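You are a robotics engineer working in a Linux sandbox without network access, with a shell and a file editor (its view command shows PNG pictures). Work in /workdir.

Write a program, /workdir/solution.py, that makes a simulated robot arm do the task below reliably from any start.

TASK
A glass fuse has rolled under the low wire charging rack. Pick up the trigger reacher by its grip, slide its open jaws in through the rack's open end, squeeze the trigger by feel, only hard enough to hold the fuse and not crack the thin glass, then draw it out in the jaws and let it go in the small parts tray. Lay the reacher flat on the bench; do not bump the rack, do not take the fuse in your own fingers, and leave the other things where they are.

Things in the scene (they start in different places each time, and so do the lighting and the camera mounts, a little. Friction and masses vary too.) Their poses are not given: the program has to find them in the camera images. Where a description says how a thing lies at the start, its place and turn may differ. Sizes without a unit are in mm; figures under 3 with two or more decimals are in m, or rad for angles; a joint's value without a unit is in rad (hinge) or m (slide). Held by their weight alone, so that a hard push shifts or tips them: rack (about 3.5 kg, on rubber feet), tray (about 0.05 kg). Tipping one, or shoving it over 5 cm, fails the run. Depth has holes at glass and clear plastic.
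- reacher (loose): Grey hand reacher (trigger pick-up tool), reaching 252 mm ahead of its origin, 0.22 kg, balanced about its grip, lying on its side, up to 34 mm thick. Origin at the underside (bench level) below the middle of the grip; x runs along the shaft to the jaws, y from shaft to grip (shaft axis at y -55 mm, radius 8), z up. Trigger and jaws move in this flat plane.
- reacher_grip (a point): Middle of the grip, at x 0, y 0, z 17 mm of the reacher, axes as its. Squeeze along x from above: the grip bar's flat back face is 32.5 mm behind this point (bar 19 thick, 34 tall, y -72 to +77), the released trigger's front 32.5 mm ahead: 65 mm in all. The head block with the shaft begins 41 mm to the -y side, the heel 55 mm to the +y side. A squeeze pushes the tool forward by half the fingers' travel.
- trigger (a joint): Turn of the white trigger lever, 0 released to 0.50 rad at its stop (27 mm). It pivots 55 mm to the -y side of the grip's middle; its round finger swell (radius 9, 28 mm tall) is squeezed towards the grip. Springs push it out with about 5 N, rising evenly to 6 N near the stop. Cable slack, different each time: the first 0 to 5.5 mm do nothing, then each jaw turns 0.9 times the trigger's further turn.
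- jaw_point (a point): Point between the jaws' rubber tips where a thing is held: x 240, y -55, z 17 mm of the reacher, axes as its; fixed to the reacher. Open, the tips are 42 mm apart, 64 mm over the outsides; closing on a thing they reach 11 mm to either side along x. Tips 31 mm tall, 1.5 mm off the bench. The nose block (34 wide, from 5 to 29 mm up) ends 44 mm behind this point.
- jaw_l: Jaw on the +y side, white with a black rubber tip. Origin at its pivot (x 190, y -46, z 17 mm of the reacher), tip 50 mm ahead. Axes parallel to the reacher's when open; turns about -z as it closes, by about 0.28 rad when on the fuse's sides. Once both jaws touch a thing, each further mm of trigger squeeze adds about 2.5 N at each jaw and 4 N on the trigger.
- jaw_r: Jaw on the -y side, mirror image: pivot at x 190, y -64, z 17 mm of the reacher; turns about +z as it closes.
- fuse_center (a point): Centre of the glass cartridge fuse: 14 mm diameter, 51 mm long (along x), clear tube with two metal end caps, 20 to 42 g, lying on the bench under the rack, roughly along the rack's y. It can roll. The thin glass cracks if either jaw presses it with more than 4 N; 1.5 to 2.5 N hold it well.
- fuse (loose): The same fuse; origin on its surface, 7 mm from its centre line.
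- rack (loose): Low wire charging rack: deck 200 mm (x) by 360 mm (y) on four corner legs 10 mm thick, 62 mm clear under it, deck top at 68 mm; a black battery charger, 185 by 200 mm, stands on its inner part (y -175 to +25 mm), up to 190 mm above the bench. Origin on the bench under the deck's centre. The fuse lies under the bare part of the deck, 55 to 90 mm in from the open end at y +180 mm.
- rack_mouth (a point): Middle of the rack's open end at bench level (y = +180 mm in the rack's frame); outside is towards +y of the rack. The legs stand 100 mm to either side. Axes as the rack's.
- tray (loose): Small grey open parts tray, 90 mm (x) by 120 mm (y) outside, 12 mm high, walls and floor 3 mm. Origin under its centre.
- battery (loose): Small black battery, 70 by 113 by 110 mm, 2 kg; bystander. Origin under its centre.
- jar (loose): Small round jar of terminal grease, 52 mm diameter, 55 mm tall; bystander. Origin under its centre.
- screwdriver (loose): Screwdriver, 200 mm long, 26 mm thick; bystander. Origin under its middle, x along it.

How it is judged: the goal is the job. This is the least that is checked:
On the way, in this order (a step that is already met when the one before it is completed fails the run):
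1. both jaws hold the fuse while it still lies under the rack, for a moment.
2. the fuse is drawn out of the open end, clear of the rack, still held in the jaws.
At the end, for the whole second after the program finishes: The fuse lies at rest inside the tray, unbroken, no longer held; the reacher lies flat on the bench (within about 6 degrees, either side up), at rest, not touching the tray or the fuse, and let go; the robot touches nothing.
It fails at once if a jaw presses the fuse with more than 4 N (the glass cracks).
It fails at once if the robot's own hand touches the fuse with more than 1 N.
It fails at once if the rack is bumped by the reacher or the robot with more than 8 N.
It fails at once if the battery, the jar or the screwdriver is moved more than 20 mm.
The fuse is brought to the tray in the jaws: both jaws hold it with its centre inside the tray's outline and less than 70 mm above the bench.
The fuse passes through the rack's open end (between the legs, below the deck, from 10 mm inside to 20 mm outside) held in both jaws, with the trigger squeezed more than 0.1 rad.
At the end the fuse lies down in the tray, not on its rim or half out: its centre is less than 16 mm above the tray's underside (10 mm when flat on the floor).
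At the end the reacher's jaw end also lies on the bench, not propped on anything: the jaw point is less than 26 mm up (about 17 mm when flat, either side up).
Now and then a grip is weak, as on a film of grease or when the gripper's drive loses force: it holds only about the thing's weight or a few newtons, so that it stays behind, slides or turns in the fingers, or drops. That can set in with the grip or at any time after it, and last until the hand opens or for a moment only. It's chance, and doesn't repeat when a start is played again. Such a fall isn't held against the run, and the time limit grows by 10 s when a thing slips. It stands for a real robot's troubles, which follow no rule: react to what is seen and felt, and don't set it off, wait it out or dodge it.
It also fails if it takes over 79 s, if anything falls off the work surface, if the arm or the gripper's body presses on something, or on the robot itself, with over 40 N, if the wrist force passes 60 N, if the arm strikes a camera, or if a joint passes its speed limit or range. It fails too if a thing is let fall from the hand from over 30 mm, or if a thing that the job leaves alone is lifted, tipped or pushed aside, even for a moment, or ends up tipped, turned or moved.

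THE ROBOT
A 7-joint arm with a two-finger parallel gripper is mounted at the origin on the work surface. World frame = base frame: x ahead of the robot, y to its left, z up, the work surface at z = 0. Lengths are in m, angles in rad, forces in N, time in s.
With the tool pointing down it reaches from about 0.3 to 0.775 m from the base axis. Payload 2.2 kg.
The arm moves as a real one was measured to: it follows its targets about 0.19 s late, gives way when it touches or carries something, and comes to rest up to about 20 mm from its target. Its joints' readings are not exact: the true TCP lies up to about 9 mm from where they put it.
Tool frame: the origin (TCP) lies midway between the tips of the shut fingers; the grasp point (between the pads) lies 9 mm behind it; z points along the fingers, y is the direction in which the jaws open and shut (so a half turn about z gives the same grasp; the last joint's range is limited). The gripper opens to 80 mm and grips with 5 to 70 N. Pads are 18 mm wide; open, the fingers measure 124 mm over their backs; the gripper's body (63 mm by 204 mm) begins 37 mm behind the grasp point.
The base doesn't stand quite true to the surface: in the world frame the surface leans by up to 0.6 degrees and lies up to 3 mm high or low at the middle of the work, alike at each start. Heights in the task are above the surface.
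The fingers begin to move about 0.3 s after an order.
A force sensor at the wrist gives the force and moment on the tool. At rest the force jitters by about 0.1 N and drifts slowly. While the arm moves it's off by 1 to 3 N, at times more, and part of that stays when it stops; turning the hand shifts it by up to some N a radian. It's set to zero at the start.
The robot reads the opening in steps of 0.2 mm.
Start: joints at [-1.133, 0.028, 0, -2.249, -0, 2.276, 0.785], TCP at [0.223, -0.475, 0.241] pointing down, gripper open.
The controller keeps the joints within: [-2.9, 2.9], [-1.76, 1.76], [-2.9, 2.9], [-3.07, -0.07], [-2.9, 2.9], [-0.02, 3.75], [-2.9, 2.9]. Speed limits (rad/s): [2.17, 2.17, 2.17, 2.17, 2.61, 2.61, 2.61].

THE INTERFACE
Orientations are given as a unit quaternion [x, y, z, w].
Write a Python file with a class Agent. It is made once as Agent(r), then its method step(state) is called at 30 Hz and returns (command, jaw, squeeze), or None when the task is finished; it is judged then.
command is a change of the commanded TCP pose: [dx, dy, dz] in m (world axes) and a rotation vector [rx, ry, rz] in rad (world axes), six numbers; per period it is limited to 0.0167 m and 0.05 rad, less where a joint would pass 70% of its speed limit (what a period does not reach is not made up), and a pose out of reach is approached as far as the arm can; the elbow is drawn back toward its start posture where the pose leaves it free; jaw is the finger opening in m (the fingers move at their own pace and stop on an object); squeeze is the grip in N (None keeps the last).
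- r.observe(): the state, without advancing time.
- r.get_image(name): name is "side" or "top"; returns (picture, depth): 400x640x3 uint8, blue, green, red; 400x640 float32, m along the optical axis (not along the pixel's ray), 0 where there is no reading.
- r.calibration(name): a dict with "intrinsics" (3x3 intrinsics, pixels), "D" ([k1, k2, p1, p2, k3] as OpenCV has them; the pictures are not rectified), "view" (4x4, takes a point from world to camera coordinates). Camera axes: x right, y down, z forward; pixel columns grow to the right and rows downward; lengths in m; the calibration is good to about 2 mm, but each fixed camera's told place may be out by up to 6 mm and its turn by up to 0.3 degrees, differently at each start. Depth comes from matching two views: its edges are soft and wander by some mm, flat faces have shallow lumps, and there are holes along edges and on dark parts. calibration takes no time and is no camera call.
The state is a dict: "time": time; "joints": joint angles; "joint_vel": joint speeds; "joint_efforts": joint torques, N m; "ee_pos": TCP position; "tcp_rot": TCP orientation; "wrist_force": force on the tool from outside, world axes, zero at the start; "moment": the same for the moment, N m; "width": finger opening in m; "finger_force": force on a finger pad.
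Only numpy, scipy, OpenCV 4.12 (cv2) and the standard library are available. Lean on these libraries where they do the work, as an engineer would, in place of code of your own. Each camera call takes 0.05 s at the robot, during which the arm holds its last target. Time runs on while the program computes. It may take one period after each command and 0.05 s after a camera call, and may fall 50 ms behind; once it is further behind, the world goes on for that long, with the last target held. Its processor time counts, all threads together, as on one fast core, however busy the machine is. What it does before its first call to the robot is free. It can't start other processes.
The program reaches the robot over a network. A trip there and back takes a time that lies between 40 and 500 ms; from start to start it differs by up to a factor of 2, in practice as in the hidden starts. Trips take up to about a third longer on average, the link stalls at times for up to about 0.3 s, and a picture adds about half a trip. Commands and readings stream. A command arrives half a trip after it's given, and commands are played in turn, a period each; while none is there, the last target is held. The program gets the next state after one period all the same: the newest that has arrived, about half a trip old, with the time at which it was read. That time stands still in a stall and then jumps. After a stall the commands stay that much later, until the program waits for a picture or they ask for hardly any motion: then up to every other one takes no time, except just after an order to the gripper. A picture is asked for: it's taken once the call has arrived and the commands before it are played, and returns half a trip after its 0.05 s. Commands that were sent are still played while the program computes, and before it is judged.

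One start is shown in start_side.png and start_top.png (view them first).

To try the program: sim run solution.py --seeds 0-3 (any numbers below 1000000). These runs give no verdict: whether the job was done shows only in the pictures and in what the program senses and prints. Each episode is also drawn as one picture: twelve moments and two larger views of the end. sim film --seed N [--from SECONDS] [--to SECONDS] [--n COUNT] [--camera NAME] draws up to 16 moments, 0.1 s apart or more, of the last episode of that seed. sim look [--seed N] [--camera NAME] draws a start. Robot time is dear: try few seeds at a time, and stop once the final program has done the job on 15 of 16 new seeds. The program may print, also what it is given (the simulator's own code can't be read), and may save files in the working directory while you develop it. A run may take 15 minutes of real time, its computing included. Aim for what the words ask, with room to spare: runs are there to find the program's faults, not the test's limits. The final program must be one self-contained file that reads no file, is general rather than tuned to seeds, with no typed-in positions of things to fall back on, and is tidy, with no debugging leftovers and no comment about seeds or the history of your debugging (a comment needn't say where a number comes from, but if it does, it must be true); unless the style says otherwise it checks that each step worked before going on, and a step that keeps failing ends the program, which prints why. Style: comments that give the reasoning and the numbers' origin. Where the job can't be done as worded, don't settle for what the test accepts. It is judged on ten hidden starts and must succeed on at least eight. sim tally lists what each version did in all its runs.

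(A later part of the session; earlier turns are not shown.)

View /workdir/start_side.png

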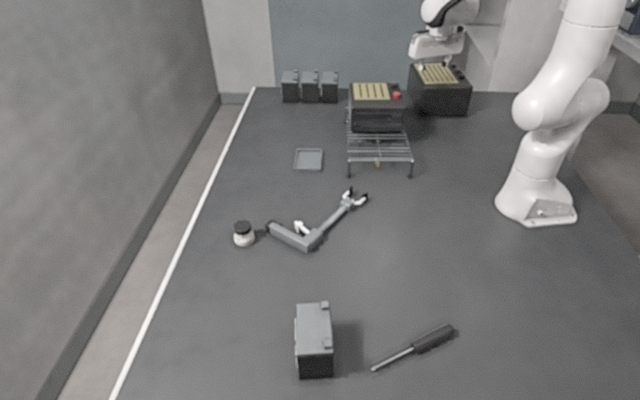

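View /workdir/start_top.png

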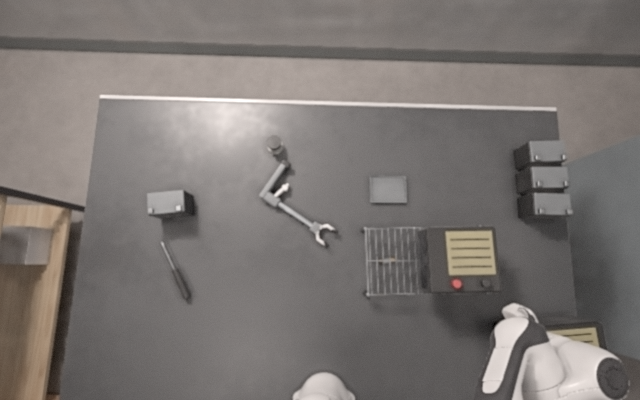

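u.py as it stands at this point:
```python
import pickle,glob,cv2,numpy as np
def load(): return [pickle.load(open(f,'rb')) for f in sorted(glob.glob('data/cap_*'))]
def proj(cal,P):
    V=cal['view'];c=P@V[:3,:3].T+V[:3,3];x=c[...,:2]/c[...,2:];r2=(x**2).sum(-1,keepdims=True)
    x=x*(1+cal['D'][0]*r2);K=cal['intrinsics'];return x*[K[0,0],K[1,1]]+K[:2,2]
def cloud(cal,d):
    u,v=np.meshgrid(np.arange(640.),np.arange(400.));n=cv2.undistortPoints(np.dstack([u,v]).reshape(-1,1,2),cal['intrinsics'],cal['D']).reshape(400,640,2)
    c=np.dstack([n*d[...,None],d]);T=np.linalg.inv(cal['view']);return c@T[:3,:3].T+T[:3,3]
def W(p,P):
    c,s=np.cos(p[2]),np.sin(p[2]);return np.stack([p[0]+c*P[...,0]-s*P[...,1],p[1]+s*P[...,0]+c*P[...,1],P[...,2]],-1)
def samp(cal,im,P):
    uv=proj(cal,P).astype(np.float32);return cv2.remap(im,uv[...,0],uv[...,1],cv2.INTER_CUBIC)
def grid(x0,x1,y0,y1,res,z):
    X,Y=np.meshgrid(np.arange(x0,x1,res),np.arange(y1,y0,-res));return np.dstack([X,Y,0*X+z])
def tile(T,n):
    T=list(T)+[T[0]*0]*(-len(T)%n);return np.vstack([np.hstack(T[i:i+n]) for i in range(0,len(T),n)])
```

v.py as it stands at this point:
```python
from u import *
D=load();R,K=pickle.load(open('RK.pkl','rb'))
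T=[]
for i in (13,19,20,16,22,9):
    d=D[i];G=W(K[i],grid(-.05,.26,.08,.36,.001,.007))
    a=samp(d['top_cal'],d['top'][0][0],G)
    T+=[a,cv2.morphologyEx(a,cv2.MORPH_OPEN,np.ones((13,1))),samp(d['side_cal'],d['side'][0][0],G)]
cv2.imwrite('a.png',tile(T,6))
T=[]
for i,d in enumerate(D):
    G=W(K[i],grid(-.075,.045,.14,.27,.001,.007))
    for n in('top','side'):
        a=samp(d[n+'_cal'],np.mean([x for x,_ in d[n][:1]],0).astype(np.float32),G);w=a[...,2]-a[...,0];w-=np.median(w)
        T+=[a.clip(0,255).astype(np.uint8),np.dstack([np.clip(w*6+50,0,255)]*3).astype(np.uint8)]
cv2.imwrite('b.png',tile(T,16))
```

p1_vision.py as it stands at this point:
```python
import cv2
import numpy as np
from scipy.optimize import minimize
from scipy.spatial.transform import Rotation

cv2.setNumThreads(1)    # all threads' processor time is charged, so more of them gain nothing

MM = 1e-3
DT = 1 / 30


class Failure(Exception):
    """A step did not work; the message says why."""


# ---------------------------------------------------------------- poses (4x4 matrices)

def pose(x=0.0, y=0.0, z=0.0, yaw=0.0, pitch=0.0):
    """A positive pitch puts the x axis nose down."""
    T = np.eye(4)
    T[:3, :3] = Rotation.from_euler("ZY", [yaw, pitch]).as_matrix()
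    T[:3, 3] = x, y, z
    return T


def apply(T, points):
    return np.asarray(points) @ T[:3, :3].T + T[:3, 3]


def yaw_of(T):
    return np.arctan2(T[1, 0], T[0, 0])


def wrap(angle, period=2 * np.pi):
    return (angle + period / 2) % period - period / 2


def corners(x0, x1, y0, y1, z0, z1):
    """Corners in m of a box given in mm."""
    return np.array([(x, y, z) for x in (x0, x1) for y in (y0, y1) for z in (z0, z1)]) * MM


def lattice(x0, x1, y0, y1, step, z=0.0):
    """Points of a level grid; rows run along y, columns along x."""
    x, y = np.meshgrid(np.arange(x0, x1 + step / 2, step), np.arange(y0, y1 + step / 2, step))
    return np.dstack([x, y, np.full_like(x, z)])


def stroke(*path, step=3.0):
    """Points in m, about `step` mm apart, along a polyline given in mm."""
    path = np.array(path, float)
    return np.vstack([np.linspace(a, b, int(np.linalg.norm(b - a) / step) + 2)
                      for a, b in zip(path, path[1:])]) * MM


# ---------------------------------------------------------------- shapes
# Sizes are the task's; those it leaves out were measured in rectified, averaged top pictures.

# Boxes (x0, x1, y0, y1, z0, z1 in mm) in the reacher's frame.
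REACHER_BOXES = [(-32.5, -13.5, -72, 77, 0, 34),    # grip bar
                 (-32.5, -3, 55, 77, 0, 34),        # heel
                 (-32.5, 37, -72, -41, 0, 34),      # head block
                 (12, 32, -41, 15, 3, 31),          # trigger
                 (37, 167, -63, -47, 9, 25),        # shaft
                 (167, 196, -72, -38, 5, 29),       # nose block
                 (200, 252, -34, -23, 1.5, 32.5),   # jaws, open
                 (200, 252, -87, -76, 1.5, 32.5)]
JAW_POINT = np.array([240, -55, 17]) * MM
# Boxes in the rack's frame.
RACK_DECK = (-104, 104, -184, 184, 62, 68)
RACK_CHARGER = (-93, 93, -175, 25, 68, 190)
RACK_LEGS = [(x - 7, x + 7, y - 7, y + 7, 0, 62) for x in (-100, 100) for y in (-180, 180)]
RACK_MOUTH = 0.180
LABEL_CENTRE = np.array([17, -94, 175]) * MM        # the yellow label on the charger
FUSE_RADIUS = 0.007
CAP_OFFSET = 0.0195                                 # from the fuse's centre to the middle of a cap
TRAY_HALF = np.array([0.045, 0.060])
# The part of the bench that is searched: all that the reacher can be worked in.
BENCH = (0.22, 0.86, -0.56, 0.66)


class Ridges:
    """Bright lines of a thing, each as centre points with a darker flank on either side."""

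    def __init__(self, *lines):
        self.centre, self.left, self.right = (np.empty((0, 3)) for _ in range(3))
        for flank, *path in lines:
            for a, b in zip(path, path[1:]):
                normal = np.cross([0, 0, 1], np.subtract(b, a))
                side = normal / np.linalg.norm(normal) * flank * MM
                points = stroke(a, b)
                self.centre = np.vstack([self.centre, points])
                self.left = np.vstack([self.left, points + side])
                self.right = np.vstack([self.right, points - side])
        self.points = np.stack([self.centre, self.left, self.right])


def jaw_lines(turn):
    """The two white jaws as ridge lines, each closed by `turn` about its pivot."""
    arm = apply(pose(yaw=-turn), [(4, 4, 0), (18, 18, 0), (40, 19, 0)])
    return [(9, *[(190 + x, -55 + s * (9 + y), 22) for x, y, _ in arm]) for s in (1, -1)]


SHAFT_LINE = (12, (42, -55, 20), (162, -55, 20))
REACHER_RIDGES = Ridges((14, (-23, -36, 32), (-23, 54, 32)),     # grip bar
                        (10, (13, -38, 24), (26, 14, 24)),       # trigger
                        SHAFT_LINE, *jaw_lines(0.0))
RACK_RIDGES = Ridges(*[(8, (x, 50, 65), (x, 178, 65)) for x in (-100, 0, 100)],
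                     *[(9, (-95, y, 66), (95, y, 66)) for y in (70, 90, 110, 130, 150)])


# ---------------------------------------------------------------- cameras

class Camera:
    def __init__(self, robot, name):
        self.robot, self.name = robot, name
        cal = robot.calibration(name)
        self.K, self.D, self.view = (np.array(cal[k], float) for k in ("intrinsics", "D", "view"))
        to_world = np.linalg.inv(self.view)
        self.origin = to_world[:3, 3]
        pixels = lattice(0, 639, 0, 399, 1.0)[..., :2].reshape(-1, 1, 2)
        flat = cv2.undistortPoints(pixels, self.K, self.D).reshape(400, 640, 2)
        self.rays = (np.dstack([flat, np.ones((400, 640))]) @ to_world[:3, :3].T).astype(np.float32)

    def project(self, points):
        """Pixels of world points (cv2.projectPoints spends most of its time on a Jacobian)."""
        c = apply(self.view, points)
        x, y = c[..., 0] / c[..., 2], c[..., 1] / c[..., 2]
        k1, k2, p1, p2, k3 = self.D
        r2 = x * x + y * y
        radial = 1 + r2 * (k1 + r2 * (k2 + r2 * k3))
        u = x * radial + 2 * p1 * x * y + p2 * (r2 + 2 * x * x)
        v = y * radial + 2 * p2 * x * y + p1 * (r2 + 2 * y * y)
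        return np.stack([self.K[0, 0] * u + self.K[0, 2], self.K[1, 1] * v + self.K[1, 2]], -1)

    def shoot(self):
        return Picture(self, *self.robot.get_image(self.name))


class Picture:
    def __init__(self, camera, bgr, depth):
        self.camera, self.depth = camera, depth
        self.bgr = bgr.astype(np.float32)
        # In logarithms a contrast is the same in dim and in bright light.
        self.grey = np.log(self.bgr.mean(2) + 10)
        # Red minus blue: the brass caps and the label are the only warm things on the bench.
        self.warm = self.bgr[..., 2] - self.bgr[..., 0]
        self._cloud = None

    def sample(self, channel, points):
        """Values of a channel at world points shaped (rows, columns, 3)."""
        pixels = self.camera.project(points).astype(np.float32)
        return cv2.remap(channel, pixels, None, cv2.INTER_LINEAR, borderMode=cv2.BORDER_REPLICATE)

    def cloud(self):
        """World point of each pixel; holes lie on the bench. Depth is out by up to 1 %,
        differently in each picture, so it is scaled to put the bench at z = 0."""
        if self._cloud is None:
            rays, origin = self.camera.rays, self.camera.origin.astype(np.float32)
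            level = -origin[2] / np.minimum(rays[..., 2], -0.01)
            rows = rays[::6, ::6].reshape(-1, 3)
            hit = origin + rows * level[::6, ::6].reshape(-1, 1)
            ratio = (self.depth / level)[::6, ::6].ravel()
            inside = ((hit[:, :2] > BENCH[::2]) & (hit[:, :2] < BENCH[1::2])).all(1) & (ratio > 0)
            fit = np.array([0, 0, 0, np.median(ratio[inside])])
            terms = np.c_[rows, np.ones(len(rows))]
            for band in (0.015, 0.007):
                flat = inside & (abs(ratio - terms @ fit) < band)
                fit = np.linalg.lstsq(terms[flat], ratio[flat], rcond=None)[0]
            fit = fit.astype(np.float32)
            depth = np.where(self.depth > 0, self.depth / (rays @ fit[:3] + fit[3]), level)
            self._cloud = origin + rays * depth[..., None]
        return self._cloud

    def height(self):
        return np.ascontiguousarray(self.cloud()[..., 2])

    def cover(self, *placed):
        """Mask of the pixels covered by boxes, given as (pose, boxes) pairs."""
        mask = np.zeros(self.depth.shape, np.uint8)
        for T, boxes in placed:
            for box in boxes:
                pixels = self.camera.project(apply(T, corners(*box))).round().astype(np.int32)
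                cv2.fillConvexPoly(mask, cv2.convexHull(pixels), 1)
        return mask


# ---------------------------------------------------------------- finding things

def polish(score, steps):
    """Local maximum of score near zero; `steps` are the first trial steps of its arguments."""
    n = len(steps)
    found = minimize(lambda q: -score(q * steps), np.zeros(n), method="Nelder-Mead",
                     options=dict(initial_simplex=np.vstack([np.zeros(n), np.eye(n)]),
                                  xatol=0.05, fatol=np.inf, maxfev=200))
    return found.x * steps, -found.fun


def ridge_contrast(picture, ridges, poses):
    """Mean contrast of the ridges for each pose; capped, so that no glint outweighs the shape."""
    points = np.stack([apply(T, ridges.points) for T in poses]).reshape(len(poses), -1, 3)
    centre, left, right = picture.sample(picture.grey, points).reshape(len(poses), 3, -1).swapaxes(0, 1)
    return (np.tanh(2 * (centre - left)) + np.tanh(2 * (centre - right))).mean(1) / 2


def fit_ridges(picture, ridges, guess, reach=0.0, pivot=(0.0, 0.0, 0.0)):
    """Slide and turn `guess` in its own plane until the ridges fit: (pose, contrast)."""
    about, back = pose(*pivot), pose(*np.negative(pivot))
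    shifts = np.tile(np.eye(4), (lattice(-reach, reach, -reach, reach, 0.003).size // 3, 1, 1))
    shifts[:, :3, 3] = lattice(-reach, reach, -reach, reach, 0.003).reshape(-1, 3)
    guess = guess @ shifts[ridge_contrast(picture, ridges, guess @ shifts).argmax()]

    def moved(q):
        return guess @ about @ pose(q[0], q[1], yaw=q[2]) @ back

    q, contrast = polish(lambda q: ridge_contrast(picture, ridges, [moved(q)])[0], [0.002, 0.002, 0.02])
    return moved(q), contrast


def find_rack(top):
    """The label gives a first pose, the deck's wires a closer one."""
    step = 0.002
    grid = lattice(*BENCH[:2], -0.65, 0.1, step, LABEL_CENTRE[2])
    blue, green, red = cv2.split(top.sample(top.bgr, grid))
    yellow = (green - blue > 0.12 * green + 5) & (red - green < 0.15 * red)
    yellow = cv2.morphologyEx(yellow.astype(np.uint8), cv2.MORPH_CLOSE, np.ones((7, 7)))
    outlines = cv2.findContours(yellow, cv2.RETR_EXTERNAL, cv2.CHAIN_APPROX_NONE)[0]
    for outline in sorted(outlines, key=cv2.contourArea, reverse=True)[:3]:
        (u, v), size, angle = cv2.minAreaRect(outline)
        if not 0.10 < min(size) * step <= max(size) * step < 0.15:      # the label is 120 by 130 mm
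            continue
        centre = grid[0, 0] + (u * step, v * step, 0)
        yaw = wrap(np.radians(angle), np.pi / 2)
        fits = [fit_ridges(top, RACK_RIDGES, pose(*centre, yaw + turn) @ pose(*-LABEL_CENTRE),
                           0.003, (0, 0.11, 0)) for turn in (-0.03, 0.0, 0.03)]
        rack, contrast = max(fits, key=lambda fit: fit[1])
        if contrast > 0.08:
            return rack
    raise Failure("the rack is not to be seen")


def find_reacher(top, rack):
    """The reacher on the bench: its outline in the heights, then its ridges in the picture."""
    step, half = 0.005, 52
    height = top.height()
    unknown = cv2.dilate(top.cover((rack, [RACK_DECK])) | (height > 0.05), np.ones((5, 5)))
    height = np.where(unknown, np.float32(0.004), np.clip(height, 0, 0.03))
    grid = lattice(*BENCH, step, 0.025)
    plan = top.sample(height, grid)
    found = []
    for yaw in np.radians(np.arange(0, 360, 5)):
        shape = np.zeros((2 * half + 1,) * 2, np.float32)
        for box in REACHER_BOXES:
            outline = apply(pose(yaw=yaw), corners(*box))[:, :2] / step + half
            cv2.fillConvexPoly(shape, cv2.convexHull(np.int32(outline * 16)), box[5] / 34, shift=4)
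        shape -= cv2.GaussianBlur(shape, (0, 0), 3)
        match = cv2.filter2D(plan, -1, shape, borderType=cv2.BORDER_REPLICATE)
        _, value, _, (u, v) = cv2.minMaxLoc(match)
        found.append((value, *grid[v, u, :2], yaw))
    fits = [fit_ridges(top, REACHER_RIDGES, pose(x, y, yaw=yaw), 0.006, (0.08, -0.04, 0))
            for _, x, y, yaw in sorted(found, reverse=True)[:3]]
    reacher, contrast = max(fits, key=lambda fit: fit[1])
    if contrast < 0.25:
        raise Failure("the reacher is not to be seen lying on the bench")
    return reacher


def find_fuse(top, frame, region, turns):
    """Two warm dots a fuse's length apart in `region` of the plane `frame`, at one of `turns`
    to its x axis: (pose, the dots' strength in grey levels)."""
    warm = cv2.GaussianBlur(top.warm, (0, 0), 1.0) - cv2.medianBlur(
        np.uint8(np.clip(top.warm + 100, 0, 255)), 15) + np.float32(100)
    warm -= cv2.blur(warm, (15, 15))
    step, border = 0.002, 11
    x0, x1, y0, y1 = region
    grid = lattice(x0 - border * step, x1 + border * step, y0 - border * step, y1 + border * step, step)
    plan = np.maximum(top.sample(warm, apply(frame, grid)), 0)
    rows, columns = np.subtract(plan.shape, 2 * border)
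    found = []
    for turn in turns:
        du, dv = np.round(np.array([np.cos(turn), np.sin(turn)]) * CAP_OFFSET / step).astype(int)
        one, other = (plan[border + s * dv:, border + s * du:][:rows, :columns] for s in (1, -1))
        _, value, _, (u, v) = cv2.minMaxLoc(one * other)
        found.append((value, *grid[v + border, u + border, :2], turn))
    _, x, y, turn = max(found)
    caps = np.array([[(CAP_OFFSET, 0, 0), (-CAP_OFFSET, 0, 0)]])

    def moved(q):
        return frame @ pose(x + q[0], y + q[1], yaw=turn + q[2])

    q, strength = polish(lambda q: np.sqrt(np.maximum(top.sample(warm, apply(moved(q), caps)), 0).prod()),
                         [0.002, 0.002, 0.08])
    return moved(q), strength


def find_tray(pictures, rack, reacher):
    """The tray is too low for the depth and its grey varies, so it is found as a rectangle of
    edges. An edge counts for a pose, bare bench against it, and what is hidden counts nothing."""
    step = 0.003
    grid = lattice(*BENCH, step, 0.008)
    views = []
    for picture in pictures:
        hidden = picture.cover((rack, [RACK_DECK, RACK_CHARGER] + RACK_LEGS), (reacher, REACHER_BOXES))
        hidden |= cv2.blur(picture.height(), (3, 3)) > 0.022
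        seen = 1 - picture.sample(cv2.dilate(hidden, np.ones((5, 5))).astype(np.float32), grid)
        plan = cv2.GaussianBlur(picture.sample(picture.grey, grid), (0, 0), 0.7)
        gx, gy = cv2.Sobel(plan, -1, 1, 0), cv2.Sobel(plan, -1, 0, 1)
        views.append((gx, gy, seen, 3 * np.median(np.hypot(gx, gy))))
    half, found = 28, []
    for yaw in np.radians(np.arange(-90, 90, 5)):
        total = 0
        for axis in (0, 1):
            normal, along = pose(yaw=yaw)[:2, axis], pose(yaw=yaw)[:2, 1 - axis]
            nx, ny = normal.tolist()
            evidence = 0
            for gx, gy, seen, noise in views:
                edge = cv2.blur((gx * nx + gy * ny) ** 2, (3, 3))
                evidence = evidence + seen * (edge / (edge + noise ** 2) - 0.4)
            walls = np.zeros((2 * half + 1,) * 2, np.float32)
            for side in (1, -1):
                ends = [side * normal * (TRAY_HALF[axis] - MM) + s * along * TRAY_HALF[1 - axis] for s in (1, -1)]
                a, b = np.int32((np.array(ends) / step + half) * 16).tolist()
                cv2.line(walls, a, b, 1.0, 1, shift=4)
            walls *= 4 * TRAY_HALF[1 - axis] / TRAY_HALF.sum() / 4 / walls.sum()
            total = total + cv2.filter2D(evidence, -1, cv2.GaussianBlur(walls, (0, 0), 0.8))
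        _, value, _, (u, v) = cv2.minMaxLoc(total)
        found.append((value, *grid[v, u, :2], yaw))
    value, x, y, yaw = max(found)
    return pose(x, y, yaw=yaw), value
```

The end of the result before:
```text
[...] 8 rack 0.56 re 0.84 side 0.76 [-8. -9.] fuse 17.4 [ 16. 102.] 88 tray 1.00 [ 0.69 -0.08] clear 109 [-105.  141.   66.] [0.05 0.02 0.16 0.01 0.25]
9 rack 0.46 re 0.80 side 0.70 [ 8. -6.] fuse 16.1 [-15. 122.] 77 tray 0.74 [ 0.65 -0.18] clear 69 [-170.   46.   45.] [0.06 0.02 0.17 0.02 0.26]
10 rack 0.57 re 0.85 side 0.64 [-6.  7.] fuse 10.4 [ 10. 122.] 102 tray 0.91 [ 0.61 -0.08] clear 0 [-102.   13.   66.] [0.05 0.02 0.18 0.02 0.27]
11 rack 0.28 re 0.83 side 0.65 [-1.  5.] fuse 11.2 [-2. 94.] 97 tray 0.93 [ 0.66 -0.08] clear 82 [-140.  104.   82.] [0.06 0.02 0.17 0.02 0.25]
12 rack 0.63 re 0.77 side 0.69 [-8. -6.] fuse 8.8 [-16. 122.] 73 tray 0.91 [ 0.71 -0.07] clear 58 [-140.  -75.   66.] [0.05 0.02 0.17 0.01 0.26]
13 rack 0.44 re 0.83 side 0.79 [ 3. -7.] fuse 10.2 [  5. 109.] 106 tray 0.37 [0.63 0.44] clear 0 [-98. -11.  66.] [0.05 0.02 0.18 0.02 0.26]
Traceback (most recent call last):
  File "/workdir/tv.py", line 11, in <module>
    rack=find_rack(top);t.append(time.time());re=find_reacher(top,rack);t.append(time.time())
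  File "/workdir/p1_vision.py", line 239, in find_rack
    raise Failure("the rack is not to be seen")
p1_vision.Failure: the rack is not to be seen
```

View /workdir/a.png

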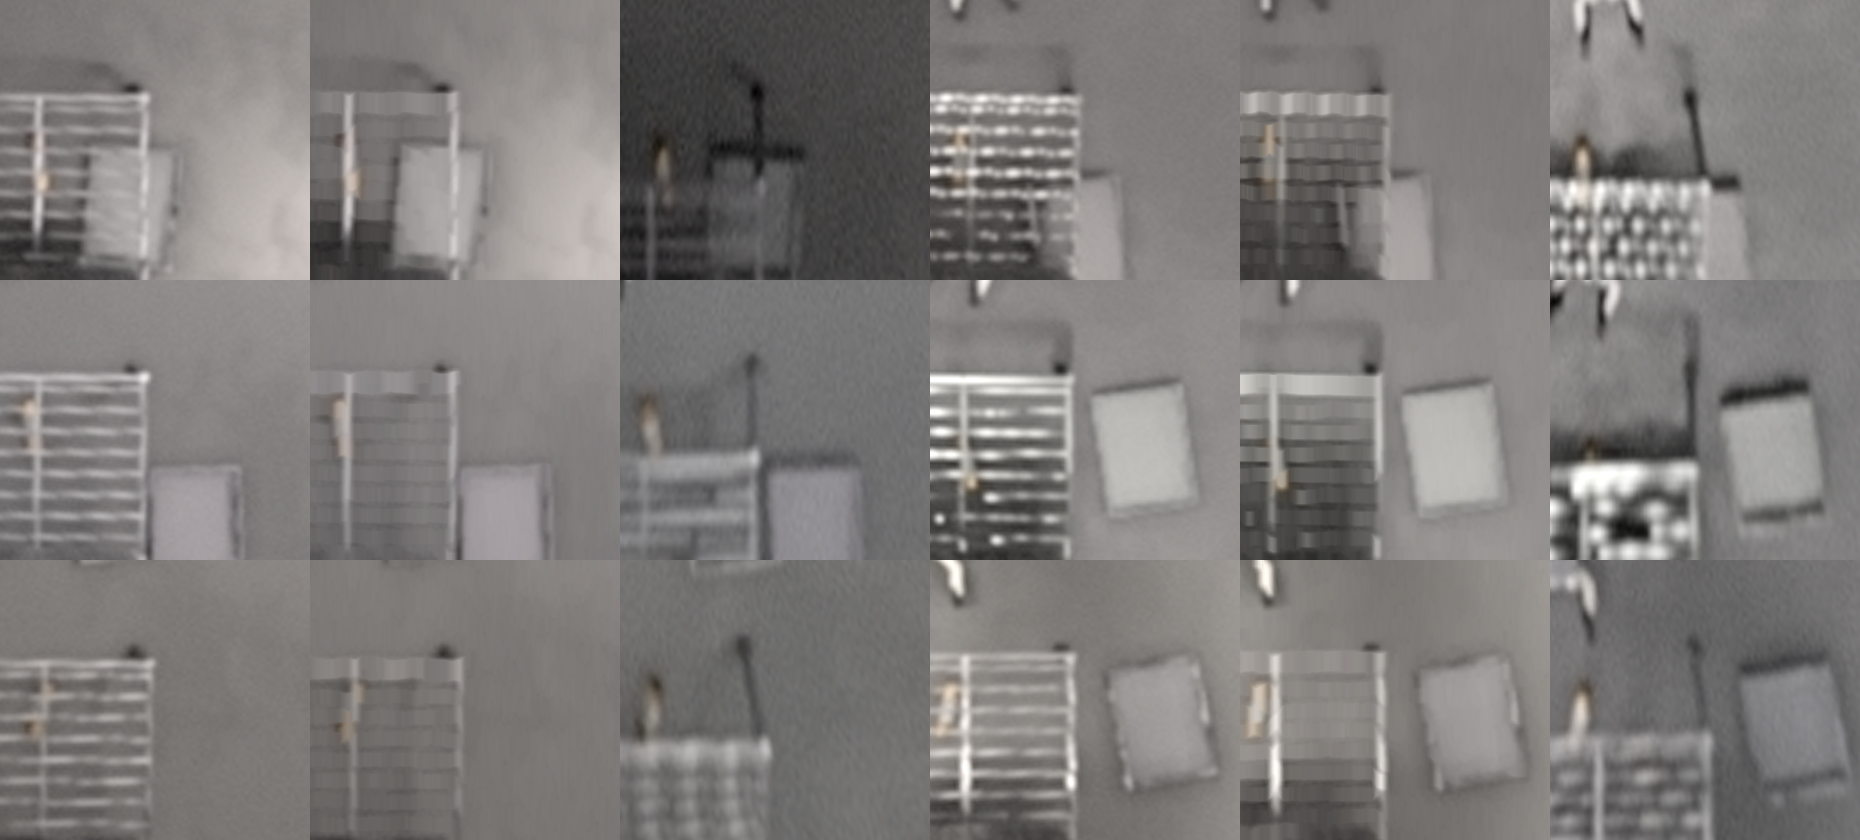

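```bash
cd /workdir; cat > v.py <<'E'
from u import *
D=load();R,K=pickle.load(open('RK.pkl','rb'))
for d,k in zip(D,K):
    a=samp(d['top_cal'],d['top'][0][0],W(k,grid(-.05,.05,-.05,.05,.002,.19))).reshape(-1,3);b=samp(d['top_cal'],d['top'][0][0],W(k,grid(-.08,.05,.08,.1,.002,.19))).reshape(-1,3)
    print(np.median(a,0),np.median(b,0),end=' | ')
E
python3 v.py
python3 - <<'E'
s=open('p1_vision.py').read()
s=s.replace("(green - blue > 0.12 * green + 5) & (red - green < 0.15 * red)","(green - blue > 0.07 * green + 3) & (red - green < 0.15 * red)")
s=s.replace("""    half, found = 28, []
""","""    # The tray cannot lie where something tall stands (the rack's deck stands clear of the bench).
    top = pictures[0]
    tall = (top.height() > 0.04) & (cv2.dilate(top.cover((rack, [RACK_DECK, RACK_CHARGER])), np.ones((7, 7))) == 0)
    taken = cv2.blur(top.sample(tall.astype(np.float32), grid), (31, 31)) > 0.02
    half, found = 28, []
""").replace("cv2.minMaxLoc(total)","cv2.minMaxLoc(total, np.uint8(~taken))")
open('p1_vision.py','w').write(s)
E
python3 tv.py | tail -19
```

View /workdir/a.png

```text
[131. 161. 174.] [75. 77. 81.] | [161. 196. 209.] [124. 127. 132.] | [142. 175. 187.] [91. 94. 98.] | [149. 183. 196.] [101. 105. 109.] | [157. 188. 201.] [103. 105. 109.] | [143. 175. 187.] [ 98. 101. 106.] | [137. 168. 179.] [81. 83. 86.] | [134. 161. 172.] [ 94.  98. 103.] | [169. 207. 220.] [111. 115. 119.] | [139. 169. 181.] [113. 117. 123.] | [154. 187. 202.] [127. 132. 139.] | [143. 175. 187.] [ 98. 101. 105.] | [142. 172. 183.] [ 94.  97. 100.] | [152. 184. 197.] [103. 105. 110.] | [200. 228. 241.] [169. 172. 178.] | [174. 208. 221.] [144. 148. 154.] | [211. 236. 247.] [182. 185. 191.] | [146. 177. 188.] [93. 96. 99.] | [146. 178. 190.] [ 95.  97. 101.] | [187. 215. 227.] [143. 145. 151.] | [159. 190. 203.] [ 97.  99. 103.] | [161. 193. 206.] [101. 105. 109.] | [146. 177. 190.] [ 94.  98. 102.] | [161. 195. 208.] [102. 105. 110.] | [126.5 157.  170. ] [70. 72. 76.]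 | [165. 197. 210.] [110. 113. 117.] | [135. 162. 173.] [92. 95. 99.] | [145. 177. 189.] [89. 91. 95.] | [145. 178. 190.] [88. 92. 96.] | [164. 198. 210.] [112. 115. 119.] | [213. 237. 249.] [179. 183. 191.] | [128. 155. 167.] [ 97. 100. 104.] | 13 rack 0.44 re 0.83 side 0.79 [ 3. -7.] fuse 10.2 [  5. 109.] 106 tray 0.26 [ 0.61 -0.18] clear 0 [-98. -11.  66.] [0.05 0.02 0.15 0.01 0.23]
14 rack 0.66 re 0.80 side 0.45 [ 3. -4.] fuse 6.8 [-8. 99.] 81 tray 0.94 [ 0.67 -0.19] clear 80 [-106.  111.   51.] [0.05 0.02 0.15 0.01 0.25]
15 rack 0.47 re 0.75 side 0.83 [-3. -1.] fuse 5.2 [ 4. 95.] 77 tray 0.87 [ 0.65 -0.01] clear 38 [-100.   70.   79.] [0.05 0.02 0.15 0.01 0.25]
16 rack 0.64 re 0.82 side 0.72 [ 6. -5.] fuse 11.1 [ 4. 90.] 109 tray 0.88 [ 0.61 -0.21] clear 93 [-76. 124.  48.] [0.05 0.02 0.15 0.01 0.24]
17 rack 0.38 re 0.83 side 0.73 [-2.  4.] fuse 19.1 [ 18. 110.] 92 tray 0.92 [ 0.7  -0.14] clear 0 [-95.   7. 105.] [0.05 0.02 0.15 0.01 0.22]
18 rack 0.45 re 0.80 side 0.59 [  3. -14.] fuse 15.1 [-12. 105.] 93 tray 0.80 [ 0.71 -0.08] clear 136 [-52. 168.  52.] [0.05 0.02 0.15 0.01 0.22]
19 rack 0.61 re 0.79 side 0.66 [ 1. -8.] fuse 14.7 [-10. 112.] 91 tray 0.34 [ 0.6  -0.21] clear 38 [-140.   39.   63.] [0.05 0.02 0.15 0.01 0.23]
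20 rack 0.48 re 0.84 side 0.61 [-5. -0.] fuse 11.6 [ -3. 127.] 97 tray 0.68 [ 0.63 -0.24] clear 30 [-132.   17.   47.] [0.05 0.02 0.15 0.01 0.23]
21 rack 0.45 re 0.82 side 0.84 [2. 1.] fuse 9.7 [-6. 89.] 105 tray 0.90 [ 0.62 -0.06] clear 8 [-110.  -33.   47.] [0.05 0.02 0.16 0.01 0.23]
22 rack 0.40 re 0.80 side 0.60 [-13.  -2.] fuse 10.8 [  6. 123.] 72 tray 0.84 [ 0.62 -0.03] clear 114 [-71. 145.  51.] [0.05 0.02 0.15 0.01 0.24]
23 rack 0.42 re 0.82 side 0.76 [-3.  1.] fuse 9.1 [  9. 121.] 84 tray 0.91 [ 0.65 -0.22] clear 90 [ 13. 122.  55.] [0.05 0.02 0.16 0.01 0.24]
24 rack 0.65 re 0.82 side 0.64 [  5. -15.] fuse 7.5 [  0. 108.] 72 tray 0.86 [ 0.61 -0.06] clear 67 [-75.  98.  52.] [0.06 0.02 0.16 0.01 0.25]
25 rack 0.43 re 0.77 side 0.69 [ 3. -1.] fuse 19.9 [-19.  96.] 100 tray 0.95 [ 0.68 -0.04] clear 102 [-57. 134.  52.] [0.05 0.02 0.15 0.01 0.23]
26 rack 0.34 re 0.79 side 0.78 [7. 1.] fuse 11.6 [ 14. 107.] 80 tray 0.90 [ 0.61 -0.22] clear 29 [-127.  -46.   63.] [0.04 0.02 0.15 0.01 0.23]
27 rack 0.50 re 0.85 side 0.72 [-11.   5.] fuse 22.3 [ 17. 115.] 83 tray 0.92 [ 0.61 -0.21] clear 25 [-126.  -38.   51.] [0.05 0.02 0.15 0.01 0.23]
28 rack 0.60 re 0.85 side 0.63 [-3.  4.] fuse 14.2 [-16.  90.] 87 tray 0.88 [ 0.62 -0.21] clear 0 [-90.  29. 104.] [0.05 0.02 0.16 0.01 0.25]
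29 rack 0.49 re 0.81 side 0.78 [ 1. -4.] fuse 22.1 [-18. 102.] 102 tray 0.94 [ 0.58 -0.08] clear 38 [110.  69.  46.] [0.05 0.02 0.16 0.01 0.24]
30 rack 0.70 re 0.77 side 0.57 [10. -5.] fuse 10.2 [ 12. 122.] 80 tray 0.75 [ 0.65 -0.2 ] clear 75 [-82. 107.  54.] [0.05 0.02 0.15 0.01 0.22]
31 rack 0.43 re 0.84 side 0.76 [-12.  -8.] fuse 17.6 [ 8. 90.] 77 tray 0.79 [ 0.67 -0.15] clear 24 [-116.   51.   63.] [0.05 0.02 0.15 0.01 0.23]
```

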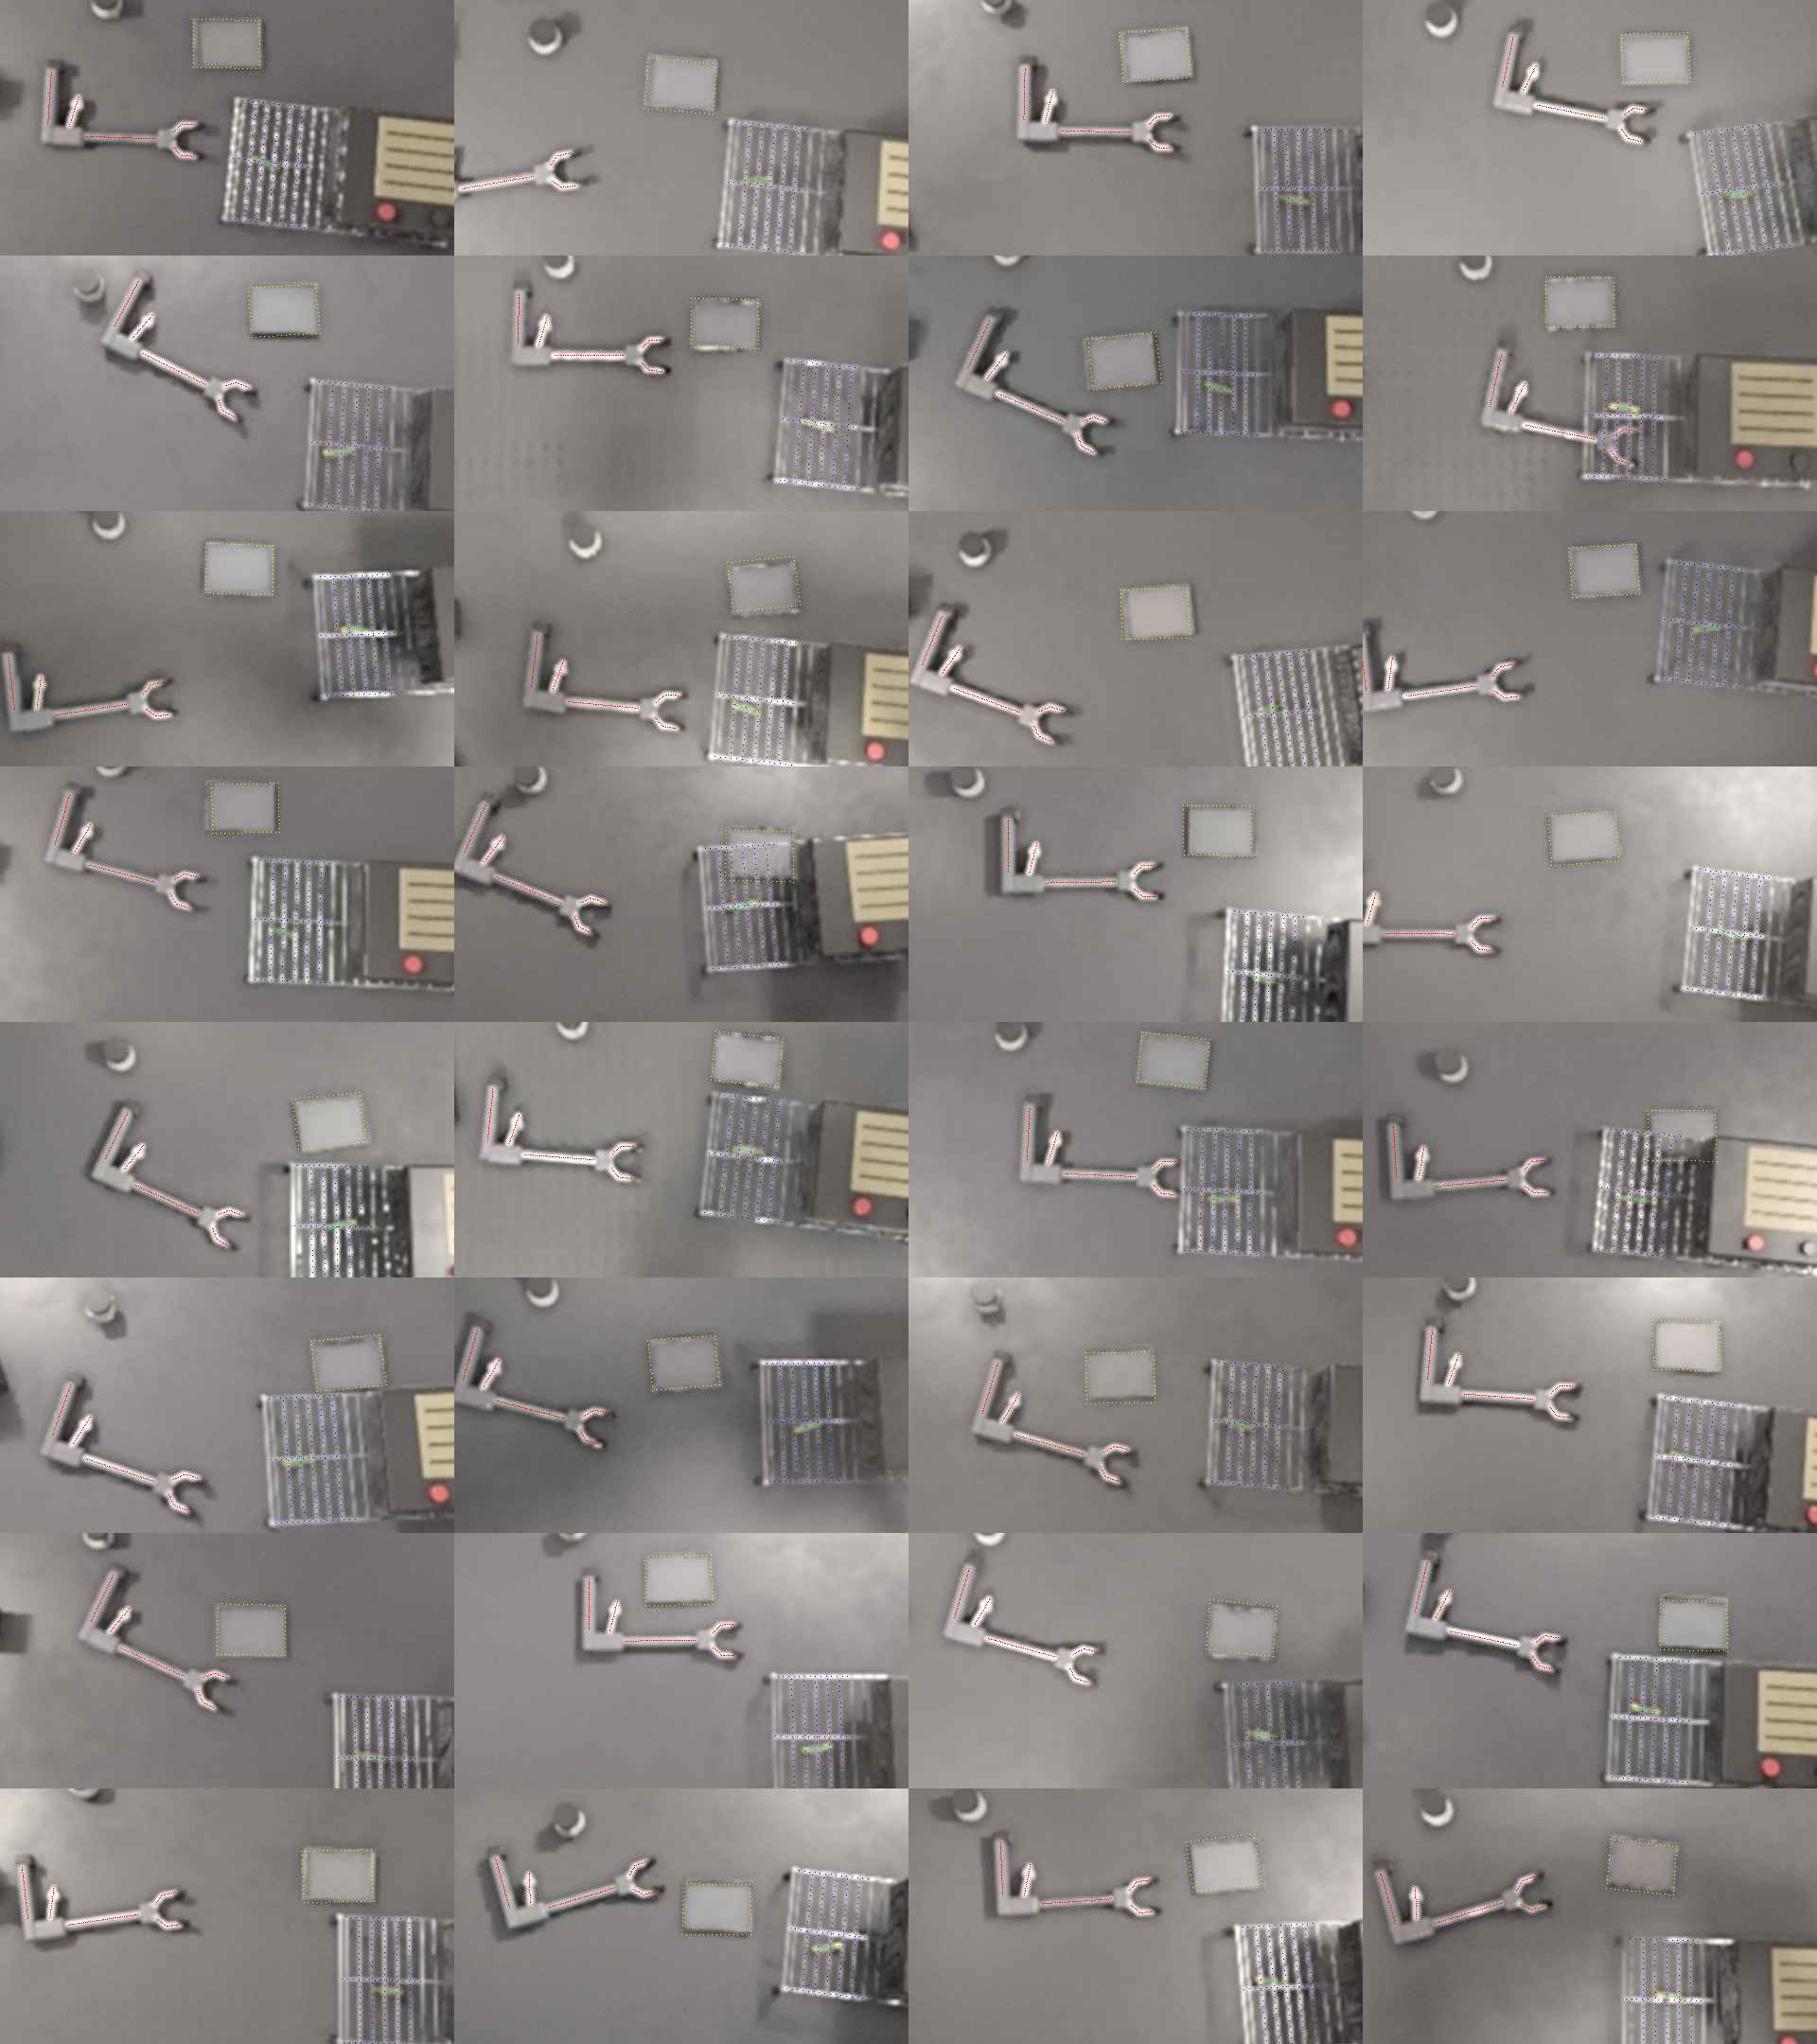

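```bash
cd /workdir; sed -i 's/(green - blue > 0.07 \* green + 3)/(green - blue > 13)/' p1_vision.py; cat > e1.py <<'E'
import pickle,time as _t
def tcp(st):
    T=np.eye(4);T[:3,:3]=Rotation.from_quat(st['tcp_rot']).as_matrix();T[:3,3]=st['ee_pos'];return T
def diff(A,B): return np.r_[A[:3,3]-B[:3,3],Rotation.from_matrix(A[:3,:3]@B[:3,:3].T).as_rotvec()]
def add(T,d):
    O=T.copy();O[:3,3]+=d[:3];O[:3,:3]=Rotation.from_rotvec(d[3:]).as_matrix()@T[:3,:3];return O
HAND=np.array([[0,1,0,0],[1,0,0,0],[0,0,-1,.010],[0,0,0,1.]])
class Agent:
    def __init__(s,r):
        s.r=r;s.g=s.run();s.log=[];s.pics=[];s.jaw=.08;s.sq=20;s.cmd=None;s.tag=''
    def step(s,st):
        s.st=st
        if s.cmd is None: s.cmd=tcp(st)
        try: d=next(s.g)
        except StopIteration:
            pickle.dump((s.log,s.pics,{n:s.r.calibration(n) for n in('top','side')},s.re),open('data/e1_%d.pkl'%_t.time_ns(),'wb'));return None
        s.cmd=add(s.cmd,d);s.log.append(dict(st,cmd=s.cmd,jaw=s.jaw,tag=s.tag));return d,s.jaw,s.sq
    def wait(s,t):
        for _ in range(int(t*30)): yield np.zeros(6)
    def by(s,d,t):
        n=int(t*30);u=np.linspace(0,1,n+1);u=u*u*(3-2*u)
        for k in np.diff(u): yield d*k
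    def go(s,T,t,tag,n=2):
        s.tag=tag
        yield from s.by(diff(T,s.goal),t);s.goal=T;yield from s.wait(1)
        for i in range(n+1):
            e=diff(T,tcp(s.st));print(tag,round(s.st['time'],1),np.round(e*1e3,1),np.round(diff(s.cmd,tcp(s.st))*1e3,1),np.round(s.st['wrist_force'],1),np.round(s.st['moment'],3))
            if i<n: yield from s.by(e,.2);yield from s.wait(.9)
    def pic(s): s.pics.append((s.tag,s.st,{n:s.r.get_image(n) for n in('top','side')}))
    def run(s):
        np.set_printoptions(suppress=True,linewidth=200)
        s.goal=s.cmd;s.pic();top=Camera(s.r,'top').shoot();rack=find_rack(top);s.re=re=find_reacher(top,rack)
        yield from s.go(pose(z=.2)@re@HAND,3,'high',0)
        yield from s.go(pose(z=.055)@re@HAND,1.2,'hover');s.pic()
        yield from s.go(re@HAND,1.2,'down');s.pic()
        s.tag='close';s.sq=9
        for w in np.arange(.07,.058,-.0003): s.jaw=w;yield np.zeros(6)
        yield from s.wait(1)
        yield from s.go(pose(z=.04)@re@pose(pitch=.14)@HAND,1.2,'lift');s.pic()
        s.tag='squeeze';s.sq=15
        for w in np.arange(.058,.034,-.0002): s.jaw=w;yield np.zeros(6)
        yield from s.wait(1);s.pic()
        s.jaw=.062;s.tag='release';yield from s.wait(1.5);s.pic()
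        s.tag='touch'
        yield from s.by(np.array([0,0,.02,0,0,0]),.5);yield from s.wait(1)
        for _ in range(130): yield np.array([0,0,-.00025,0,0,0])
        yield from s.wait(1);s.pic()
E
cat p1_vision.py e1.py > x.py; sim run x.py --seeds 0-2; ls pics
```

```text
seed 0: ran (36.6 s, 0.31 s of it while the program computed)
  peaks (forces smoothed over 0.04 s; joint_speed as a share of its limit): {'wrist_N': 2.86, 'joint_speed': 0.4}
  printed:
    high 4.6 [-0.5  1.3  6.5 -1.2 17.2 12. ] [-0.5  1.3  6.5 -1.2 17.2 12. ] [-2.3 -1.  -0.3] [0.001 0.116 0.021]
    hover 6.8 [ 3.   3.8  3.8 13.6 -2.1 13.7] [ 3.   3.8  3.8 13.6 -2.1 13.7] [-1.9 -0.5 -0.4] [0.039 0.086 0.021]
    hover 7.9 [-0.3 -0.3  0.7  0.2 -0.4 -0.1] [ 2.7  3.5  4.6 13.8 -2.4 13.6] [-1.7 -0.5 -0.3] [0.01  0.071 0.014]
    hover 9.0 [-0.6 -0.4  1.1  0.3 -0.1 -0.1] [ 2.1  3.2  5.7 14.1 -2.6 13.5] [-1.7 -0.8 -0.1] [0.    0.082 0.009]
    down 11.5 [ 1.8  1.3 -5.1 -1.4  0.1 -0.2] [ 4.5  4.9 -0.6 12.4 -2.3 13.4] [-2.2 -0.8 -0.3] [0.007 0.099 0.018]
    down 12.6 [ 0.1  0.1 -0.4  0.1 -0.4  0. ] [ 4.7  5.  -0.9 12.5 -2.7 13.4] [-2.  -0.8 -0.1] [0.011 0.093 0.013]
    down 13.7 [ 0.2  0.1 -0.3  0.3 -0.4 -0. ] [ 4.8  5.1 -1.2 12.8 -3.1 13.4] [-2.  -0.8  0. ] [0.002 0.087 0.012]
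    lift 18.6 [-8.1 -5.6 13.1 12.9  2.7 -1.6] [-3.4 -0.7 12.2 25.7 -1.7 11. ] [-1.8 -0.6 -2.2] [-0.23   0.037  0.027]
    lift 19.6 [ 0.3 -0.  -0.5  0.1 -1.1 -0.2] [-3.1 -0.7 11.7 25.8 -3.  10.7] [-2.  -0.6 -2.4] [-0.249  0.031  0.03 ]
    lift 20.8 [ 0.3 -0.1 -0.5 -1.5 -1.1 -0.1] [-2.8 -0.8 11.2 24.3 -4.1 10.6] [-1.8 -0.6 -2.2] [-0.246  0.024  0.028]
seed 1: ran (37.56 s, 0.23 s of it while the program computed)
  peaks (forces smoothed over 0.04 s; joint_speed as a share of its limit): {'wrist_N': 2.78, 'joint_speed': 0.28}
  printed:
    high 4.8 [ 1.   2.2  4.4  7.6 18.8  2.5] [ 1.   2.2  4.4  7.6 18.8  2.5] [ 0.3  1.5 -0.1] [0.041 0.029 0.026]
    hover 7.0 [ 4.3  2.   3.7 10.8 -7.8 14.1] [ 4.3  2.   3.7 10.8 -7.8 14.1] [0.3 1.6 0.1] [ 0.05  -0.001  0.022]
    hover 8.1 [-0.2 -0.   0.1 -0.1  0.6 -0.1] [ 4.1  1.9  3.8 10.7 -7.2 14. ] [0.3 1.3 0.4] [0.034 0.003 0.03 ]
    hover 9.2 [-0.2  0.   0.4  0.2  0.  -0. ] [ 3.9  1.9  4.2 10.8 -7.2 14. ] [0.5 1.1 0.4] [0.029 0.001 0.017]
    down 11.8 [ 2.2  0.3 -4.1 -1.1 -0.6  0. ] [ 6.3  2.2 -0.3  9.6 -7.8 14. ] [ 0.7  0.9 -0.2] [0.023 0.028 0.02 ]
    down 12.9 [ 0.8  0.9 -0.8  0.9 -1.3  0.8] [ 7.1  3.1 -1.1 10.4 -9.1 14.9] [-0.1  0.8  0.8] [-0.049  0.099  0.005]
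    down 14.0 [-0.1  0.2 -0.5  0.3 -0.2  0. ] [ 7.   3.2 -1.6 10.7 -9.3 14.9] [0.1 0.9 1.2] [-0.077  0.106 -0.006]
    lift 19.0 [-11.1  -1.8  13.5  14.    1.7  -2.1] [-4.1  1.2 12.4 24.  -9.3 11.8] [ 0.7  0.5 -2.1] [-0.223  0.099  0.017]
    lift 20.1 [ 0.4 -0.  -0.5 -0.4 -2.2 -0. ] [ -3.7   1.2  11.9  23.6 -11.7  11.6] [ 0.3  0.9 -2.2] [-0.219  0.079  0.021]
    lift 21.1 [ 0.4 -0.2 -0.5 -1.7 -2.1 -0.4] [ -3.3   1.   11.4  21.9 -13.8  11.2] [ 0.4  0.5 -2.5] [-0.224  0.087  0.011]
seed 2: ran (36.62 s, 0.33 s of it while the program computed)
  peaks (forces smoothed over 0.04 s; joint_speed as a share of its limit): {'wrist_N': 2.57, 'joint_speed': 0.32}
  printed:
    high 4.6 [ 0.1  1.8  5.5  3.5 18.9  9.4] [ 0.1  1.8  5.5  3.5 18.9  9.4] [0.4 0.5 0.8] [0.017 0.049 0.009]
    hover 6.8 [ 3.8  2.9  3.8 12.4 -5.2 13.9] [ 3.8  2.9  3.8 12.4 -5.2 13.9] [0.2 0.3 0. ] [0.051 0.009 0.004]
    hover 7.9 [-0.3 -0.1  0.4 -0.   0.1 -0.1] [ 3.5  2.8  4.2 12.4 -5.1 13.8] [-0.1  0.3 -0.2] [ 0.03   0.011 -0.003]
    hover 9.0 [-0.4 -0.1  0.7  0.4 -0.5 -0.1] [ 3.1  2.7  4.9 12.7 -5.6 13.7] [ 0.   0.2 -0.2] [ 0.027  0.008 -0.011]
    down 11.5 [ 2.   0.8 -4.7 -1.2 -0.1 -0.2] [ 5.5  3.6 -0.5 11.1 -5.2 13.6] [0.  0.  0.1] [0.03  0.014 0.004]
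    down 12.6 [ 0.2  0.1 -0.4  0.1 -0.5  0. ] [ 5.7  3.7 -0.9 11.2 -5.7 13.6] [0.2 0.1 0. ] [0.024 0.015 0.003]
    down 13.7 [ 0.2  0.1 -0.2  0.2 -0.6 -0. ] [ 5.9  3.7 -1.1 11.5 -6.3 13.6] [ 0.1  0.  -0.1] [0.034 0.005 0.001]
    lift 18.6 [-9.7 -3.3 12.6 14.2  1.3 -2. ] [-4.   0.3 11.8 25.4 -6.1 10.8] [-0.   0.4 -1.5] [-0.265  0.015  0.013]
    lift 19.7 [ 0.4 -0.2 -0.4 -0.5 -1.6  0.2] [-3.6  0.1 11.4 24.9 -8.  10.9] [-0.   0.4 -2.2] [-0.226  0.008 -0.001]
    lift 20.8 [ 0.2 -0.3 -0.4 -1.9 -0.5 -0.2] [-3.4 -0.2 11.  23.  -8.4 10.7] [-0.   0.3 -2.6] [-0.224  0.009 -0.002]
seed 0 drawn, picture: /workdir/pics/film_35_0.png
seed 1 drawn, picture: /workdir/pics/film_35_1.png
seed 2 drawn, picture: /workdir/pics/film_35_2.png
3 run
film_35_0.png
film_35_1.png
film_35_2.png
```

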